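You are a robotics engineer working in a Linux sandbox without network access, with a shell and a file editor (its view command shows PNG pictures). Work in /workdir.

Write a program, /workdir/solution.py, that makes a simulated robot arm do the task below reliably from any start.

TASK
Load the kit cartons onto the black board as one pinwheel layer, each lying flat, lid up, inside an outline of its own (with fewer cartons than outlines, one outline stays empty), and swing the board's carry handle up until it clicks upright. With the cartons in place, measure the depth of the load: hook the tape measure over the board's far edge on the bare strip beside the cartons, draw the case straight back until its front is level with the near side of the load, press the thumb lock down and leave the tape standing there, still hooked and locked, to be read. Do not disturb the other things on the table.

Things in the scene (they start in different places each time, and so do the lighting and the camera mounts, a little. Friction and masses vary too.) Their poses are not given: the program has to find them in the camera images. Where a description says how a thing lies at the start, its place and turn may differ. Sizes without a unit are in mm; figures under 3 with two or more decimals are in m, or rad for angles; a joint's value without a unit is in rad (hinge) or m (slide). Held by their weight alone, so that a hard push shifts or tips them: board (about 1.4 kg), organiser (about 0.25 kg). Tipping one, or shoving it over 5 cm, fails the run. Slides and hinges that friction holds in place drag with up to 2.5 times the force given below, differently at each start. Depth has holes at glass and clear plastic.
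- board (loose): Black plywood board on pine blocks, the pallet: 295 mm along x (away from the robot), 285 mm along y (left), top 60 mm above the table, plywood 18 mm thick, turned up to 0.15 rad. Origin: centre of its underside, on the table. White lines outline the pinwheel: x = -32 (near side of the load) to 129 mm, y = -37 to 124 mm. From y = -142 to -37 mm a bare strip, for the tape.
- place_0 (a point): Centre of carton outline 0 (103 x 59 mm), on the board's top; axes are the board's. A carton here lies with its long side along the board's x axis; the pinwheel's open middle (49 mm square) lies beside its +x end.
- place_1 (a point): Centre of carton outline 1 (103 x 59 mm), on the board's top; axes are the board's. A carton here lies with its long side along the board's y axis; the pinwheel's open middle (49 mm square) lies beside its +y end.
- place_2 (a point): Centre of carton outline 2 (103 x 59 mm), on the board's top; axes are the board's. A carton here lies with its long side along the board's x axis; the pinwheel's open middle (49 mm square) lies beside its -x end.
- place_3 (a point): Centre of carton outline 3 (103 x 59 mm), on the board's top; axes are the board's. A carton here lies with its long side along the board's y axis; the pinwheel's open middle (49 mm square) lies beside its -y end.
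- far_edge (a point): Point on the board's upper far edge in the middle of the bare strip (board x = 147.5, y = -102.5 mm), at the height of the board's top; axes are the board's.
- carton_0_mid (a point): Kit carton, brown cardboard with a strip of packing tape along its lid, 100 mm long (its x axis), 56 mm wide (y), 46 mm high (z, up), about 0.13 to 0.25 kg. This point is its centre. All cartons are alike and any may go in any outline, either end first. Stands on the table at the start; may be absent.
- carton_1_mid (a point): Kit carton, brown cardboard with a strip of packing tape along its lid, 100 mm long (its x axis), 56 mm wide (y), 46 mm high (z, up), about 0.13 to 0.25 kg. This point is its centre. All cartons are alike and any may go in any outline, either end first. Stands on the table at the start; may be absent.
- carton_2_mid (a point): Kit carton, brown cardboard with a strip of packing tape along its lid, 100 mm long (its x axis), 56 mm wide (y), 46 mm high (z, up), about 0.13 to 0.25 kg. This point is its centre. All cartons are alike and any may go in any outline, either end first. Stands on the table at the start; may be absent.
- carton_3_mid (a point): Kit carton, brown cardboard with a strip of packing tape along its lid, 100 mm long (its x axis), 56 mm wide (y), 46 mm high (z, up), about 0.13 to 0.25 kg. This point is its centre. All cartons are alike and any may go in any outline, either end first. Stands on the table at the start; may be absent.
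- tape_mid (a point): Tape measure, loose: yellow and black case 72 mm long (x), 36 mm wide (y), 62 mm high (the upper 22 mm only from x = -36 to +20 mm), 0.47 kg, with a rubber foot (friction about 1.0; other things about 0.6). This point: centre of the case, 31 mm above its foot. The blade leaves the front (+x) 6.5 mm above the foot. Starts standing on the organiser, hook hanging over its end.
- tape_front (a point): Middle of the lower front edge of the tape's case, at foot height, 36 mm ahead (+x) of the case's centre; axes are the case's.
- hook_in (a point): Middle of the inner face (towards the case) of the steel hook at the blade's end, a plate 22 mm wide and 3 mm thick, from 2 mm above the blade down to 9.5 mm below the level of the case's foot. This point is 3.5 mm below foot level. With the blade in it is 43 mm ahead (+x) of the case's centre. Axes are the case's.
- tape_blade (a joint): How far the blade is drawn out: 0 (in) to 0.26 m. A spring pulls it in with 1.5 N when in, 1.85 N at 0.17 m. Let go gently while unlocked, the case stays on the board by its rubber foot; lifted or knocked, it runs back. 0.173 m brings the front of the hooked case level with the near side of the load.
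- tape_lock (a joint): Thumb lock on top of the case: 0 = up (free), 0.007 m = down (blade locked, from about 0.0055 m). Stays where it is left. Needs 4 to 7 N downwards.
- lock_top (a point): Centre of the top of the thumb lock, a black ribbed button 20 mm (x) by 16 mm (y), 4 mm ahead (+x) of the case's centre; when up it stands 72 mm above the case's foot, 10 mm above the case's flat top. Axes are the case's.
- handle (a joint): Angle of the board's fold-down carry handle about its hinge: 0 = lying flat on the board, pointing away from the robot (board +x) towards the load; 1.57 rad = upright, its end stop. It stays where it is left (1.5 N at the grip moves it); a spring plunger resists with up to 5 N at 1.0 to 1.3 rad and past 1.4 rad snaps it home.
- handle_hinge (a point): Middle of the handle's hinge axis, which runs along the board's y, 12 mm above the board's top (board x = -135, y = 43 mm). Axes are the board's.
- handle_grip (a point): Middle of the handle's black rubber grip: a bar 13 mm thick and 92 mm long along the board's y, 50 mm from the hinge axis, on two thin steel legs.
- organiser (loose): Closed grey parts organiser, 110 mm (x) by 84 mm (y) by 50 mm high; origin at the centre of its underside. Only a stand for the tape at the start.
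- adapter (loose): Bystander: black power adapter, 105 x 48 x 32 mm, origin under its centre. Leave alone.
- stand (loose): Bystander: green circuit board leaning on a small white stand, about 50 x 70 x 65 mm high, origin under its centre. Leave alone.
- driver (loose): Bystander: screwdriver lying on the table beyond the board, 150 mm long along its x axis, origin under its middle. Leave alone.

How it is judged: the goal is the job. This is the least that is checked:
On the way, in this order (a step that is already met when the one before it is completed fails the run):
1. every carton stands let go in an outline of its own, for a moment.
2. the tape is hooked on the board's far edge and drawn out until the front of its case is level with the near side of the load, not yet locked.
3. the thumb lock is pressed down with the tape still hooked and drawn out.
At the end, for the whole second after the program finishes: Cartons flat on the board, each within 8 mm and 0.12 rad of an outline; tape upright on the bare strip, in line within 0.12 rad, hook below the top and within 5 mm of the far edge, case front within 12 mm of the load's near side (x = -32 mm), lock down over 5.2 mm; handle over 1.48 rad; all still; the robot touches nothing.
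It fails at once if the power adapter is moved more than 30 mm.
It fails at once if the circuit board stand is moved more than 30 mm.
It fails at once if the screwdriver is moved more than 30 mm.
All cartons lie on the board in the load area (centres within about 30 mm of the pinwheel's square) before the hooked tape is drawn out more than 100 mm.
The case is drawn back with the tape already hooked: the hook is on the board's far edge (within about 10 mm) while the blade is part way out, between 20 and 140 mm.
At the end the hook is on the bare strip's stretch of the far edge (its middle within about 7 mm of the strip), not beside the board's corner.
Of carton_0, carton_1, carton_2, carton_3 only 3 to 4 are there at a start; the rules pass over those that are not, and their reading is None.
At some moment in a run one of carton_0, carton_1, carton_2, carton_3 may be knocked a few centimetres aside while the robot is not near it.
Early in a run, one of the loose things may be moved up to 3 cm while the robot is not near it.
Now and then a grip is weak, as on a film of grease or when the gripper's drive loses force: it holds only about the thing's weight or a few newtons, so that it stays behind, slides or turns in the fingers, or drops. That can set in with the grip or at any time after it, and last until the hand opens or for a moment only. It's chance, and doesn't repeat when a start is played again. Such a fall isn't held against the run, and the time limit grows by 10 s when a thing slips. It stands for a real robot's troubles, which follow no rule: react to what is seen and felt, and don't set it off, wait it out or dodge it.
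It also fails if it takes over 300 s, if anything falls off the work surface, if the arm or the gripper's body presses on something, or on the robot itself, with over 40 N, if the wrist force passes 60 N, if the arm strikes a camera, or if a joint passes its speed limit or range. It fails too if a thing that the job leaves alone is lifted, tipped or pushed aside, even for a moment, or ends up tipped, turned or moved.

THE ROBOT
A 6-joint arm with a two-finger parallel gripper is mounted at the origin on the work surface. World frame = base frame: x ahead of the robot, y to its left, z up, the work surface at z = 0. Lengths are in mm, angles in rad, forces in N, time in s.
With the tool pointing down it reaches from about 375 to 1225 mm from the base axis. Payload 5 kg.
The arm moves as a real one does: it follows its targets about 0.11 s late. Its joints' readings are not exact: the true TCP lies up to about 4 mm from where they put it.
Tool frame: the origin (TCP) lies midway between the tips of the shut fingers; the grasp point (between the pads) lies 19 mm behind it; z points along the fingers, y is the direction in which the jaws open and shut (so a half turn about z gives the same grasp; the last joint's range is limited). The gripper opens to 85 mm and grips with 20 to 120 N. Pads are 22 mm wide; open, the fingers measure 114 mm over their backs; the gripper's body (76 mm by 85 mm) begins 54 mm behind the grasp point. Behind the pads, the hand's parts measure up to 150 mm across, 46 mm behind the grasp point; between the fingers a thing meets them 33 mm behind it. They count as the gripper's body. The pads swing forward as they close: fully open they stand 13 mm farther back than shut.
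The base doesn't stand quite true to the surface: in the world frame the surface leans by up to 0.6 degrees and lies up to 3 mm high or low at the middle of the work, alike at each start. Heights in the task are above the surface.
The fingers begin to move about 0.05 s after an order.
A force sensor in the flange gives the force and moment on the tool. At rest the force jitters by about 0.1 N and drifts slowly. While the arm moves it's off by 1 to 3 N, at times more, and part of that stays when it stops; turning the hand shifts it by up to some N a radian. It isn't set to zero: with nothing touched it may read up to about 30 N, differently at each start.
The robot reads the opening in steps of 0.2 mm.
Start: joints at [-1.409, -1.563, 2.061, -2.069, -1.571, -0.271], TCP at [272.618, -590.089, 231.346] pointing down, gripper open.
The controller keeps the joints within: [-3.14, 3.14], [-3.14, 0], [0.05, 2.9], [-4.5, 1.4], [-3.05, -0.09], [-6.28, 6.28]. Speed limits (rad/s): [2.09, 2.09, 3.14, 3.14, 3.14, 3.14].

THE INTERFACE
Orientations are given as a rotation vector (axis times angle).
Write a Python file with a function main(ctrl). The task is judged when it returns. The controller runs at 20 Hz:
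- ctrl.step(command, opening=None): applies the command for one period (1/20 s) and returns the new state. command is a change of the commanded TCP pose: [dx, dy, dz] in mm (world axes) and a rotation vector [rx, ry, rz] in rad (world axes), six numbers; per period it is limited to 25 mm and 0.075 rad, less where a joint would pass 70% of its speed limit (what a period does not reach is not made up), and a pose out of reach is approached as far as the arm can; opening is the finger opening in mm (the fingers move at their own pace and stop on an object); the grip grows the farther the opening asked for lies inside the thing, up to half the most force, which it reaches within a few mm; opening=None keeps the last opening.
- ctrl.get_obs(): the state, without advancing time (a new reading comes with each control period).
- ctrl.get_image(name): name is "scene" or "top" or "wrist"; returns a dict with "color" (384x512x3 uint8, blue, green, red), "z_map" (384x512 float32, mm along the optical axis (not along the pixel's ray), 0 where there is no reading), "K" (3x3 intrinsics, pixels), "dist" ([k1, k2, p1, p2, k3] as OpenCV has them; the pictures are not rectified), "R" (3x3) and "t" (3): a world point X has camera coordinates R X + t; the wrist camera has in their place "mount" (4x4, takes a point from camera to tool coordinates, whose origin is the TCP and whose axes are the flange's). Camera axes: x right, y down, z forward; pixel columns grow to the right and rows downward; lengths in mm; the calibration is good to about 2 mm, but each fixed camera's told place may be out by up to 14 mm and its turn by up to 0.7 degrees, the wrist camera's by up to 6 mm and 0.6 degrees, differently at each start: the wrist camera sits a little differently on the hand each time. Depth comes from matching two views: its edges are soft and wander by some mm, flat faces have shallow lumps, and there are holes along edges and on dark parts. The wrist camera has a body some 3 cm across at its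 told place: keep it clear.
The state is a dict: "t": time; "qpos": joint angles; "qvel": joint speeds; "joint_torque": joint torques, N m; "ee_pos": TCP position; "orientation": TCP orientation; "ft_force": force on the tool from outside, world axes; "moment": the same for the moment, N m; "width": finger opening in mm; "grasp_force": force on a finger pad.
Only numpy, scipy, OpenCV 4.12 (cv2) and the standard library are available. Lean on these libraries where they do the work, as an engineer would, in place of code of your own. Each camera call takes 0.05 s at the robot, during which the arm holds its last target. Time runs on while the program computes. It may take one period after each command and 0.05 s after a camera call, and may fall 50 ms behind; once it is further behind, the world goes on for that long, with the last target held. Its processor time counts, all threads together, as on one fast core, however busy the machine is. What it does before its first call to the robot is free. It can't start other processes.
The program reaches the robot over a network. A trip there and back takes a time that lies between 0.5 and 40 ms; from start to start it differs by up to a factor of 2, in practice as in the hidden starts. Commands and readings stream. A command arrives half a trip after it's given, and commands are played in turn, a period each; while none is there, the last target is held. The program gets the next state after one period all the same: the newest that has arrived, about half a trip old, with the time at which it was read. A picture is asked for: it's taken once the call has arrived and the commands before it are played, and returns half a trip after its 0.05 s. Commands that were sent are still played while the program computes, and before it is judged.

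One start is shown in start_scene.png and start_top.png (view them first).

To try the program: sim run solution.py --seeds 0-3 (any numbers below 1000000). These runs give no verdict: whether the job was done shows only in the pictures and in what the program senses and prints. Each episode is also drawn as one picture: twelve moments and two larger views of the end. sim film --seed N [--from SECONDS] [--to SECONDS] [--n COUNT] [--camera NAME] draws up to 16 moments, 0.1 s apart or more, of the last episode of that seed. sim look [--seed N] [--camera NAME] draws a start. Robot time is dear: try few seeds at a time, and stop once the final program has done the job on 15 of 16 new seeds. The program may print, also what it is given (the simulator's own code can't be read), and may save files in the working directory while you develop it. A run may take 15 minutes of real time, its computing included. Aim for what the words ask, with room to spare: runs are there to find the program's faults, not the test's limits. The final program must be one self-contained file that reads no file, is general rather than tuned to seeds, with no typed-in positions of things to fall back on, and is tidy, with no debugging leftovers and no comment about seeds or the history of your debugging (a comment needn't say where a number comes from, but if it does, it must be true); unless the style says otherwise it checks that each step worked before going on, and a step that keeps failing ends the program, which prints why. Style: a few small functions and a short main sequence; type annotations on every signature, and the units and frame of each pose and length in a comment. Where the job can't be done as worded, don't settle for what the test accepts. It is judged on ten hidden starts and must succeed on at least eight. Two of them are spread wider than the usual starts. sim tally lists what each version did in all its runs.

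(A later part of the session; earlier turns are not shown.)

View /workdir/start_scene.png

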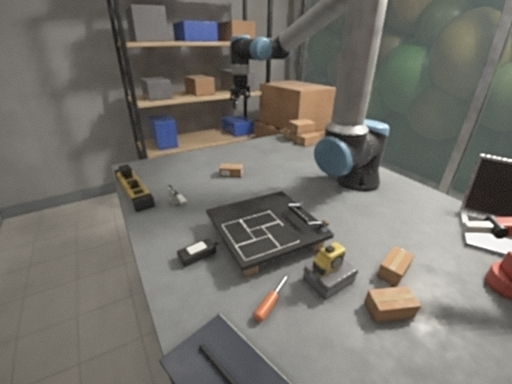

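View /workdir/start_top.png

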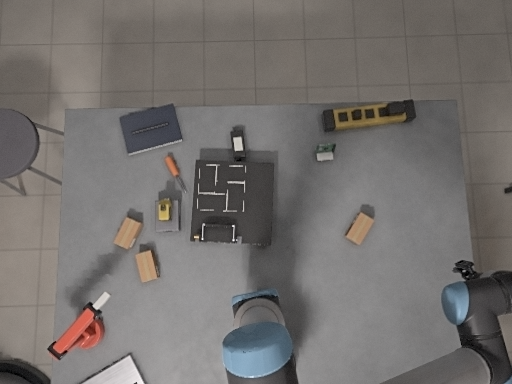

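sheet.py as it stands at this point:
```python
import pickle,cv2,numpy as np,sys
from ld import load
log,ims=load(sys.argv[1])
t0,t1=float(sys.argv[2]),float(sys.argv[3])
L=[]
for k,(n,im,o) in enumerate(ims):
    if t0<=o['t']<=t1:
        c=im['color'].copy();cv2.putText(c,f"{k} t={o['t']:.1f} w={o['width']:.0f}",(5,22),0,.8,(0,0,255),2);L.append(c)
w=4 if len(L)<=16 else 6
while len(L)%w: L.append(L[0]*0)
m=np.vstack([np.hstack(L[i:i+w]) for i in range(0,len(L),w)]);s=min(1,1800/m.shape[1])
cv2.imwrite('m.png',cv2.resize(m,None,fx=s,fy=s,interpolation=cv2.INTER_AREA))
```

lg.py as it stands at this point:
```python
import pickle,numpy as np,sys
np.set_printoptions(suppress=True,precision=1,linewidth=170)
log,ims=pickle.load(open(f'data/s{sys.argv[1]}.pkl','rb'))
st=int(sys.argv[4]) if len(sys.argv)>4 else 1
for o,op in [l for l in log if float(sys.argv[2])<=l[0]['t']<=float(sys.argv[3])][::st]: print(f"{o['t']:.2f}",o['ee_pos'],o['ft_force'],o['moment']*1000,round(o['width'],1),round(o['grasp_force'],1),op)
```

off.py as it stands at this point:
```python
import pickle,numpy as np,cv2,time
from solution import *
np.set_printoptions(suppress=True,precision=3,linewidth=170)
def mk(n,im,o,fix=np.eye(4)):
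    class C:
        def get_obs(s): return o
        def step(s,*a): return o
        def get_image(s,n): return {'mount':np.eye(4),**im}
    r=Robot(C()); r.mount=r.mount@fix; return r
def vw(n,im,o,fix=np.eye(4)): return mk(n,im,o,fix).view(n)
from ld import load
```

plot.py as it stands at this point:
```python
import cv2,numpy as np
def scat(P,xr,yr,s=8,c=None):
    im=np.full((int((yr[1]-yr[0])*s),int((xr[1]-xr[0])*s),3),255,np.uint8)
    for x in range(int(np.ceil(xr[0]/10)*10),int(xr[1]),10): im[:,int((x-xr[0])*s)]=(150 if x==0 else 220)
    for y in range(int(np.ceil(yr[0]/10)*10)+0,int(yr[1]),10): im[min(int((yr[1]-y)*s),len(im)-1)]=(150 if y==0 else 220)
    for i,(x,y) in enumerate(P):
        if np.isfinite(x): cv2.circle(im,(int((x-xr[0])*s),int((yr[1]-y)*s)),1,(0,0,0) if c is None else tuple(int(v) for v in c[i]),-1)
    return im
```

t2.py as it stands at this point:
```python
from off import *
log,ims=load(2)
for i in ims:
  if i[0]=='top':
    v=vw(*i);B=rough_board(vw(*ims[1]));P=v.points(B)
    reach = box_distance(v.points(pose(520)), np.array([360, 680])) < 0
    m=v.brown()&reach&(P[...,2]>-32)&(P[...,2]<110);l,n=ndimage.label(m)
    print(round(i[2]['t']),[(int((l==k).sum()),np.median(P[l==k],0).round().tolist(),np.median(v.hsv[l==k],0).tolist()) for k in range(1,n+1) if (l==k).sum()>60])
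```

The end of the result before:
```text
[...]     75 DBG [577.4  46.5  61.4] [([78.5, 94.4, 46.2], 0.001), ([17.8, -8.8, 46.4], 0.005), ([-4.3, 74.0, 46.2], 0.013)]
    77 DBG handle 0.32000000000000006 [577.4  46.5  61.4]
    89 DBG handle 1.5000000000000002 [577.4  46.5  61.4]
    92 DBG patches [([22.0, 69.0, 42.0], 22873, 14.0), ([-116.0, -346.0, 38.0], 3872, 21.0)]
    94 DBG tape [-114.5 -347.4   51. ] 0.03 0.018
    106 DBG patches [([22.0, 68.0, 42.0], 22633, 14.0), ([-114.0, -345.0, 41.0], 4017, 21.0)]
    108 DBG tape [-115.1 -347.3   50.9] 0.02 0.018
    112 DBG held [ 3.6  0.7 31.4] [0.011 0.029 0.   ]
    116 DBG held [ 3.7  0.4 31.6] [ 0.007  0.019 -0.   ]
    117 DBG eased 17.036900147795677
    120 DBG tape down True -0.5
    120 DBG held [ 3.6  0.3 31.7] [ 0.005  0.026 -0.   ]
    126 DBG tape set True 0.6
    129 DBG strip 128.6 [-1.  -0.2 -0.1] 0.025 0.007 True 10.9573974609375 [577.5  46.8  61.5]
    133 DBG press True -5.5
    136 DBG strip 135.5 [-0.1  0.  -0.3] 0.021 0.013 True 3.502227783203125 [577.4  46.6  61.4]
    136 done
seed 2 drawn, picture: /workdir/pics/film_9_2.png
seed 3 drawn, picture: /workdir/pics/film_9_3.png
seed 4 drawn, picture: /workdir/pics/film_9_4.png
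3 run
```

```bash
cd /workdir; python3 sheet.py 2 96 152; python3 lg.py 2 127 134.5 3; echo; python3 lg.py 2 137.5 141.5 2; echo;  python3 lg.py 2 101 110 3
cat > t2.py <<'E'
from off import *
from plot import scat
o=[]
for s,t in ((2,111),(3,102),(4,89)):
  log,ims=load(s)
  B=rough_board(vw(*ims[1]));B,_,m=fit_board([vw(*ims[3])],B);B,f,m=fit_board([vw(*i) for i in ims[4:7]],B)
  i=min(ims,key=lambda i:abs(i[2]['t']-t));v=vw(*i,f);P=v.points(B)-HINGE
  a=P[(abs(P[...,1])<35)&(abs(P[...,0])<50)];b=P[(abs(P[...,1]+52)<8)&(abs(P[...,0])<50)]
  o.append(scat(np.r_[a,b][:,[0,2]],(-40,40),(-20,70),7,[(0,0,0)]*len(a)+[(0,0,255)]*len(b)))
cv2.imwrite('m2.png',np.hstack(o))
E
python3 t2.py
```

View /workdir/m.png

View /workdir/m2.png

```text
127.10 [640.5 -57.4  92.3] [ -0.2  -2.9 -21.7] [ 328.4 -113.2    3. ] 35.7 18.4 None
127.25 [640.3 -57.3  93.4] [ -0.9  -2.9 -22. ] [314.9  11.9   5.6] 35.7 18.2 None
127.40 [640.  -57.3  94.2] [ -0.9  -3.  -23.3] [311.2   4.2  -2.4] 35.7 18.2 None
127.55 [638.5 -57.1  94.2] [ -0.6  -3.1 -22.3] [302.4  13.3   8.4] 35.7 18.2 None
127.70 [636.1 -56.8  94.2] [ -0.2  -3.2 -22.4] [311.3  10.8   3.5] 35.7 18.2 None
127.85 [632.7 -56.4  94.2] [ -0.3  -3.5 -22.7] [314.8   9.7  12.1] 35.7 18.2 None
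128.00 [628.6 -55.9  94.3] [  1.5  -3.5 -23.5] [ 262.9 -455.7    2.4] 35.7 18.1 None
128.15 [623.5 -55.3  94.3] [  2.   -2.6 -23.5] [ 254.8 -448.4    0.1] 35.7 18.1 None
128.30 [617.8 -54.6  94.3] [  2.   -3.2 -24.1] [ 241.8 -448.4   -6.2] 35.7 18.1 None
128.45 [611.3 -53.8  94.3] [  1.4  -3.7 -23.2] [ 235.1 -447.9   -7.6] 35.7 18.1 None
128.60 [604.3 -52.9  94.4] [  1.6  -3.6 -24.1] [ 247.8 -440.    -6. ] 35.7 18.1 None
128.75 [596.8 -52.   94.4] [  1.3  -3.5 -23.9] [ 244.6 -440.8   -5.2] 35.7 18.1 None
128.90 [588.9 -51.   94.4] [  1.3  -3.6 -22.6] [ 236.2 -428.9   -5.6] 35.7 18.1 None
129.05 [580.7 -50.   94.4] [  1.5  -3.7 -24. ] [ 237.1 -428.9  -10.5] 35.7 18.1 None
129.20 [572.1 -48.9  94.4] [  1.9  -3.  -23.4] [ 255.6 -432.1  -12. ] 35.7 18.1 None
129.35 [563.5 -47.8  94.5] [  1.3  -4.3 -24. ] [ 267.8 -427.3   -3.6] 35.7 18.1 None
129.50 [554.6 -46.8  94.5] [  1.8  -3.7 -23.1] [ 244.5 -397.9   -1.3] 35.7 18.1 None
129.65 [545.8 -45.7  94.5] [  1.8  -4.2 -23.6] [ 246.  -383.2    0.2] 35.7 18.1 None
129.80 [537.  -44.6  94.6] [  2.1  -3.4 -24. ] [ 262.1 -380.3   -1.8] 35.7 18.1 None
129.95 [528.4 -43.5  94.6] [  1.6  -3.9 -23.4] [ 248.4 -399.8   -7.6] 35.7 18.1 None
130.10 [519.9 -42.5  94.6] [  1.   -2.5 -23.7] [ 240.2 -393.8  -28.2] 35.7 18.0 None
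130.25 [511.7 -41.5  94.6] [  1.5  -2.9 -23.5] [ 248.9 -369.5  -23.7] 35.7 18.1 None
130.40 [503.8 -40.5  94.6] [  1.3  -3.3 -23.1] [ 236.5 -349.5  -19. ] 35.7 18.0 None
130.55 [496.4 -39.6  94.7] [  2.   -2.7 -23.3] [ 254.2 -353.8   -3.3] 35.7 18.0 None
130.70 [489.5 -38.7  94.7] [  2.3  -3.5 -23. ] [ 258.9 -360.9    5.9] 35.7 18.0 None
130.85 [483.2 -37.9  94.7] [  1.7  -3.2 -23.1] [ 252.9 -345.8   -1.3] 35.7 18.0 None
131.00 [477.5 -37.2  94.7] [  1.8  -3.4 -22.9] [ 265.7 -315.7   -8.2] 35.7 18.1 None
131.15 [472.6 -36.6  94.7] [  1.9  -2.8 -23.8] [ 265.8 -320.4   -2.6] 35.7 18.1 None
131.30 [468.5 -36.1  94.7] [  1.5  -3.5 -23. ] [ 240.7 -318.   -15. ] 35.7 18.1 None
131.45 [465.3 -35.7  94.7] [  1.5  -3.6 -23.6] [ 232.7 -306.8  -25.2] 35.7 18.0 None
131.60 [463.  -35.4  94.7] [  1.8  -3.1 -23.7] [ 239.1 -313.9  -17.9] 35.7 18.1 None
131.75 [461.8 -35.3  94.7] [  1.5  -3.7 -23.4] [ 244.9 -310.6  -24.2] 35.7 18.1 None
131.90 [461.6 -35.2  94.7] [  1.6  -3.5 -23.6] [ 248.1 -315.1  -15.6] 35.7 18.1 None
132.05 [461.5 -35.2  94.7] [  1.6  -3.4 -23.2] [ 255.8 -313.7  -20.3] 35.7 18.1 None
132.20 [461.6 -35.2  94.7] [  1.7  -3.5 -23.1] [ 247.9 -342.9   -8.9] 35.7 18.1 None
132.35 [461.6 -35.3  94.3] [  1.6  -3.7 -22.7] [ 233.7 -449.2  -10.4] 35.7 18.1 None
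132.50 [461.7 -35.3  93.9] [  1.2  -3.4 -22.4] [ 244.2 -576.4  -10.2] 35.7 18.2 None
132.65 [461.7 -35.3  93.5] [  1.3  -3.3 -21.6] [ 276.6 -676.1   23.9] 35.7 18.3 None
132.80 [461.7 -35.3  93.1] [  1.2  -3.1 -20.9] [ 337.1 -689.5   65.6] 35.7 18.3 None
132.95 [461.9 -35.4  92.9] [  0.1  -2.  -16.9] [ 650.8 -179.6  -31.7] 35.7 18.9 54.0
133.10 [461.8 -35.4  93.2] [ -0.7  -3.1 -17.6] [301.9 -12.7  -5.5] 51.5 0.0 54.0
133.25 [461.8 -35.4  93.3] [ -0.7  -3.2 -17.7] [304.9 -18.9   2.6] 53.9 0.0 54.0
133.40 [461.8 -35.4  93.3] [ -0.6  -3.1 -17.7] [305.  -11.1   7.7] 53.9 0.0 54.0
133.55 [461.7 -35.3  93.9] [ -0.5  -3.1 -18.4] [308.1  -8.3   1.4] 53.9 0.0 None
133.70 [461.6 -35.3 102. ] [  0.5  -3.3 -18.3] [315.7  -1.9   8.3] 53.9 0.0 None
133.85 [461.8 -35.4 117.2] [ -0.4  -3.1 -18.5] [307.4 -23.7   0. ] 53.9 0.0 None
134.00 [461.9 -35.4 131.8] [ -1.2  -4.  -18.2] [329.4 -29.1   2.7] 53.9 0.0 None
134.15 [461.8 -35.4 138.9] [ -0.5  -3.2 -18.6] [311.8  -0.2  15.9] 53.9 0.0 None
134.30 [461.6 -35.3 151.9] [ -0.6  -3.1 -19.2] [310.9 -11.    8.3] 53.9 0.0 None
134.45 [461.9 -35.4 173.3] [ -0.3  -3.5 -17.1] [298.4 -16.5   6.8] 53.9 0.0 None

137.53 [461.3 -35.6 128.8] [ -0.6  -3.3 -17.7] [283.2 -63.4   2.8] 53.9 0.0 None
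137.63 [461.4 -35.6 128.8] [ -0.8  -3.3 -17.4] [294.9 -69.4  -4.6] 53.9 0.0 None
137.73 [461.4 -35.7 128.7] [ -0.6  -3.3 -17.2] [284.8 -63.7   2.7] 53.9 0.0 None
137.83 [461.4 -35.7 127.8] [ -0.2  -3.  -17.9] [308.3 -64.3   4.6] 53.9 0.0 None
137.93 [461.4 -35.7 126.4] [ -0.7  -3.  -17.8] [293.5 -63.4  -5.4] 53.9 0.0 None
138.03 [461.4 -35.7 124.9] [ -0.6  -2.8 -17.9] [283.9 -67.9  -2.7] 53.9 0.0 None
138.13 [461.4 -35.7 123.4] [ -1.   -3.  -17.5] [294.  -58.3  -2.6] 53.9 0.0 None
138.23 [461.4 -35.7 121.9] [ -0.3  -2.9 -17.2] [289.3 -69.8   3.5] 53.9 0.0 None
138.33 [461.4 -35.7 120.4] [  0.1  -3.5 -17.7] [301.9 -58.5   9.4] 53.9 0.0 None
138.43 [461.4 -35.7 119. ] [ -0.6  -2.6 -17.9] [288.3 -68.4   4.4] 53.9 0.0 None
138.53 [461.4 -35.7 117.5] [ -0.9  -2.8 -17.6] [290.8 -66.7  -3.9] 53.9 0.0 None
138.63 [461.4 -35.7 116. ] [ -1.2  -3.  -18. ] [292.5 -73.8  -1.1] 53.9 0.0 None
138.73 [461.4 -35.7 114.5] [ -0.9  -3.  -17.8] [295.3 -67.   -2.7] 53.9 0.0 None
138.83 [461.4 -35.7 113. ] [ -0.7  -3.1 -17.9] [293.3 -64.8   5.1] 53.9 0.0 None
138.93 [461.4 -35.7 111.6] [ -0.8  -3.  -18.1] [297.6 -65.7   0.5] 53.9 0.0 None
139.03 [461.4 -35.7 110.1] [ -0.2  -3.3 -17.8] [290.8 -66.4   1.2] 53.9 0.0 None
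139.13 [461.5 -35.7 108. ] [ -0.2  -3.3 -17.2] [286.  -63.7  -2.8] 53.9 0.0 None
139.23 [461.4 -35.7 104.7] [ -0.6  -3.6 -17.6] [294.7 -67.5  -0.9] 53.9 0.0 None
139.33 [461.4 -35.7 101.2] [ -0.3  -3.  -17.3] [284.7 -61.1   4.9] 53.9 0.0 None
139.43 [461.4 -35.7  97.7] [ -0.6  -2.9 -17.7] [290.  -64.9   5.1] 53.9 0.0 None
139.53 [461.4 -35.6  94.3] [ -0.4  -2.8 -18. ] [295.8 -48.9   7.2] 53.9 0.0 None
139.63 [461.3 -35.6  93. ] [ -0.7  -3.6 -17.8] [301.9 -65.1  -1.6] 53.9 0.0 None
139.73 [461.4 -35.6  92.8] [ -0.8  -3.8 -17.8] [290.3 -70.9   4.2] 52.6 0.0 21.0
139.83 [461.4 -35.6  92.8] [ -0.9  -3.6 -17.6] [284.1 -65.9  -3.3] 38.2 0.0 21.0
139.93 [461.5 -35.6  92.9] [  0.9  -2.2 -16.3] [ 729.8 -276.6   -4.4] 35.3 59.7 21.0
140.03 [461.5 -35.6  92.9] [  0.8  -2.1 -16.6] [ 727.3 -263.8  -10.3] 35.3 59.7 21.0
140.13 [461.5 -35.6  92.9] [  0.9  -2.2 -16.5] [ 722.2 -270.1   -5.8] 35.3 59.7 21.0
140.23 [461.5 -35.6  93. ] [  1.8  -3.3 -22.4] [ 348.5 -715.5    2.5] 35.3 59.7 None
140.33 [461.  -35.4  95.7] [  0.8  -3.5 -24.9] [ 299.3 -410.1   23.7] 35.3 60.0 None
140.43 [460.9 -35.4 104.2] [ -1.1  -2.9 -23.4] [297.4   5.5  -0.9] 35.3 60.0 None
140.53 [461.1 -35.5 114.7] [ -0.2  -2.5 -22.5] [294.9 -36.1  -4. ] 35.3 60.0 None
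140.63 [461.3 -35.6 121.7] [ -0.6  -3.  -21.8] [295.  -64.6   0.4] 35.3 60.0 None
140.73 [461.2 -35.6 123.5] [ -0.5  -3.3 -22.2] [289.  -42.8  11.1] 35.3 60.0 None
140.83 [461.1 -35.5 123.7] [ -0.6  -3.2 -22.7] [298.3 -42.4   1.4] 35.3 60.0 None
141.02 [461.1 -35.5 123.7] [ -0.3  -3.3 -22.6] [296.2 -42.6  -3. ] 35.3 60.0 54.0
141.12 [461.3 -35.6 123.8] [ -0.4  -2.9 -17.8] [297.2 -78.    5.6] 43.5 0.0 54.0
141.22 [461.4 -35.7 124. ] [ -0.2  -3.  -18. ] [293.8 -66.2   6.7] 53.9 0.0 54.0
141.32 [461.4 -35.7 124. ] [  0.   -3.1 -18.2] [304.  -62.3   3.1] 53.9 0.0 54.0
141.42 [461.4 -35.7 124. ] [ -0.1  -3.1 -18.1] [302.8 -60.4   7.1] 53.9 0.0 54.0

101.01 [462.9 111.1 102.9] [ -2.5  -2.9 -17.4] [ 83.8 221.6 -50. ] 34.0 0.0 None
101.16 [463.  111.1 102.9] [ -2.5  -2.7 -17.3] [ 84.9 226.5 -50.3] 34.0 0.0 None
101.31 [463.  111.1 101.3] [ -2.3  -2.7 -17.8] [ 84.  235.1 -41.9] 34.0 0.0 None
101.46 [463.  111.1  99.1] [ -2.1  -3.  -17.7] [ 93.1 225.2 -51.5] 34.0 0.0 None
101.61 [463.  111.1  96.9] [ -2.   -2.5 -17.4] [ 89.6 228.  -46.1] 34.0 0.0 None
101.76 [463.  111.1  94.7] [ -2.3  -2.8 -17.1] [ 79.7 217.6 -45.6] 34.0 0.0 None
101.91 [463.  111.1  92.5] [ -2.3  -3.1 -18. ] [ 83.1 230.9 -44.5] 34.0 0.0 None
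102.06 [463.  111.1  90.3] [ -2.7  -3.2 -17.7] [ 81.7 243.9 -49.6] 34.0 0.0 None
102.21 [463.  111.1  88.1] [ -2.2  -2.9 -17.2] [ 83.5 229.6 -57. ] 34.0 0.0 None
102.36 [463.  111.1  85.9] [ -2.4  -2.9 -17.8] [ 89.9 228.5 -45.9] 34.0 0.0 None
102.51 [463.  111.1  83.7] [ -1.8  -2.8 -17.6] [ 86.7 223.3 -50.6] 34.0 0.0 None
102.66 [463.  111.1  81.6] [ -2.1  -3.4 -17.3] [ 96.9 224.4 -55.6] 34.0 0.0 None
102.81 [463.  111.1  81. ] [ -2.6  -3.1 -17.4] [ 86.4 228.5 -58.7] 34.0 0.0 11.5
102.96 [463.  111.1  81. ] [ -2.6  -3.2 -17.4] [ 90.7 224.9 -57.4] 18.2 0.0 11.5
103.11 [463.1 111.   81. ] [ -2.7  -3.1 -16.5] [115.6 241.8 -86.5] 12.0 21.7 11.5
103.26 [463.1 111.   81. ] [ -2.6  -3.2 -16.3] [112.4 233.8 -81.4] 12.0 21.7 11.5
103.41 [463.  111.1  81.1] [ -0.2  -3.3 -20.1] [  96.7 -500.6  -84.8] 12.0 21.4 None
103.56 [462.1 111.1  83.7] [  1.8  -3.1 -21.9] [   -7.6 -1066.1   -79.4] 12.0 21.3 None
103.71 [460.8 111.3  87.2] [  3.1  -3.2 -22. ] [  -89.  -1335.4   -82.2] 12.0 21.1 None
103.86 [459.3 111.5  90.6] [  3.5  -3.7 -20.9] [ -193.8 -1675.1   -76.2] 12.0 21.1 None
104.01 [457.5 111.7  94. ] [  6.   -4.2 -19.7] [ -301.2 -2051.7   -79.5] 12.0 21.1 None
104.16 [455.6 111.9  97.2] [  7.2  -3.9 -18.1] [ -348.5 -2425.2   -73.5] 12.0 21.0 None
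104.31 [453.4 112.2 100.2] [  8.1  -4.2 -16.7] [ -406.8 -2885.9   -62.9] 12.0 21.1 34.0
104.46 [451.  112.6 101. ] [ -2.4  -2.6 -18.2] [ 93.5 279.3 -45.9] 27.8 0.0 34.0
104.61 [450.7 112.6 101. ] [ -2.2  -2.3 -17.9] [ 80.8 239.1 -45.7] 34.0 0.0 34.0
104.76 [450.7 112.6 101. ] [ -2.1  -2.3 -18.1] [ 89.3 242.9 -37.1] 34.0 0.0 34.0
104.91 [450.5 112.6 101. ] [ -1.8  -2.6 -18.4] [ 83.2 210.7 -44.9] 34.0 0.0 None
105.06 [447.3 113.  101. ] [ -2.2  -3.  -18. ] [ 88.  215.4 -57.7] 34.0 0.0 None
105.21 [442.6 113.6 101.1] [ -1.7  -2.7 -18.7] [  41.5 -213.7  -52.7] 34.0 1.1 None
105.36 [441.4 113.7 102.1] [  6.9  -3.4 -14. ] [  -26.5 -2301.9   -47.4] 34.0 4.3 None
105.51 [439.9 113.9 103.8] [  7.3  -3.1 -12.4] [  -33.7 -2627.3   -40.3] 34.0 4.9 None
105.66 [437.9 114.2 105.9] [  8.8  -3.  -10.8] [  -61.8 -2958.6   -45. ] 34.0 5.4 None
105.81 [435.8 114.4 107.9] [10.9 -3.2 -9.2] [  -74.8 -3309.7   -48.7] 34.0 6.0 None
105.96 [433.6 114.7 109.8] [10.7 -2.7 -6.1] [ -136.2 -3706.2   -43.4] 34.0 6.6 None
106.11 [430.5 115.  110.9] [ 7.2 -3.7 -9.5] [ -282.9 -2576.4   -64.3] 34.0 4.8 None
106.26 [427.7 115.4 112.1] [  6.6  -3.3 -11.1] [ -385.1 -2287.7   -63.2] 34.0 4.3 None
106.41 [424.6 115.8 113. ] [  4.5  -4.7 -12.3] [ -364.2 -1722.5   -77.4] 34.0 3.5 None
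106.56 [421.4 116.2 113.7] [  2.5  -3.9 -14.6] [ -202.4 -1095.4   -75. ] 34.0 2.4 None
106.71 [418.2 116.6 114.3] [  0.   -2.9 -16. ] [ -49.  -550.4  -58.2] 34.0 1.4 None
106.86 [415.1 117.  114.8] [  0.1  -2.9 -17.2] [  14.4 -221.7  -55.8] 34.0 0.8 None
107.01 [412.  117.4 115.1] [ -0.5  -2.  -17. ] [119.6 -84.4 -49.1] 34.0 0.5 None
107.16 [409.6 117.7 115.3] [ -1.   -2.7 -16.9] [104.7   1.4 -53.6] 34.0 0.4 None
107.31 [409.2 117.8 115.3] [ -1.2  -2.8 -17.1] [ 15.4  40.  -41.6] 34.0 0.3 None
107.46 [409.5 117.7 115.3] [ -2.6  -2.4 -17.6] [101.2 282.4 -45.2] 34.0 0.0 None
107.61 [413.  117.3 115.3] [ -2.7  -2.3 -17.8] [ 86.  225.5 -43. ] 34.0 0.0 None
107.76 [415.6 117.  116.6] [ -2.6  -2.5 -19.4] [ 82.8 216.3 -40.9] 34.0 0.0 None
107.91 [415.7 116.9 132.1] [ -2.7  -2.3 -19. ] [ 92.3 234.1 -47.3] 34.0 0.0 None
108.06 [416.2 116.9 160.1] [ -2.3  -2.9 -18. ] [ 86.5 240.  -52.1] 34.0 0.0 None
108.21 [416.4 116.9 183.6] [ -3.4  -2.6 -17.4] [ 88.6 230.5 -42. ] 34.0 0.0 85.0
108.36 [416.1 116.8 190.1] [ -2.6  -2.6 -17.8] [103.5 238.8 -43.8] 49.7 0.0 85.0
108.51 [415.2 116.3 191.9] [ -2.2  -2.3 -18.5] [104.9 241.3 -53. ] 71.5 0.0 85.0
108.66 [413.8 115.4 195.1] [ -2.2  -2.4 -18.5] [103.  237.9 -42.1] 85.0 0.0 85.0
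108.81 [411.9 114.  199.4] [ -2.4  -2.1 -18. ] [103.5 232.3 -44.4] 85.0 0.0 85.0
108.96 [409.6 112.4 204.8] [ -1.8  -2.6 -17.9] [ 94.3 232.9 -44. ] 85.0 0.0 85.0
109.11 [407.  110.6 210.8] [ -2.3  -2.6 -18.5] [ 92.8 245.1 -57.3] 85.0 0.0 85.0
109.26 [404.2 108.6 217.2] [ -1.   -2.7 -19. ] [123.5 273.8 -32.3] 85.0 0.0 85.0
109.41 [401.3 106.6 223.7] [ -1.4  -1.7 -19. ] [147.1 286.9 -28.7] 85.0 0.0 85.0
109.56 [398.6 104.7 230.1] [ -0.7  -3.9 -19. ] [184.6 311.6 -20.6] 85.0 0.0 85.0
109.71 [396.  102.9 236. ] [ -1.   -2.8 -17.9] [218.  307.1 -21.3] 85.0 0.0 85.0
109.86 [393.7 101.3 241.2] [ -0.8  -2.8 -17.7] [265.9 310.   -3.1] 85.0 0.0 85.0
```

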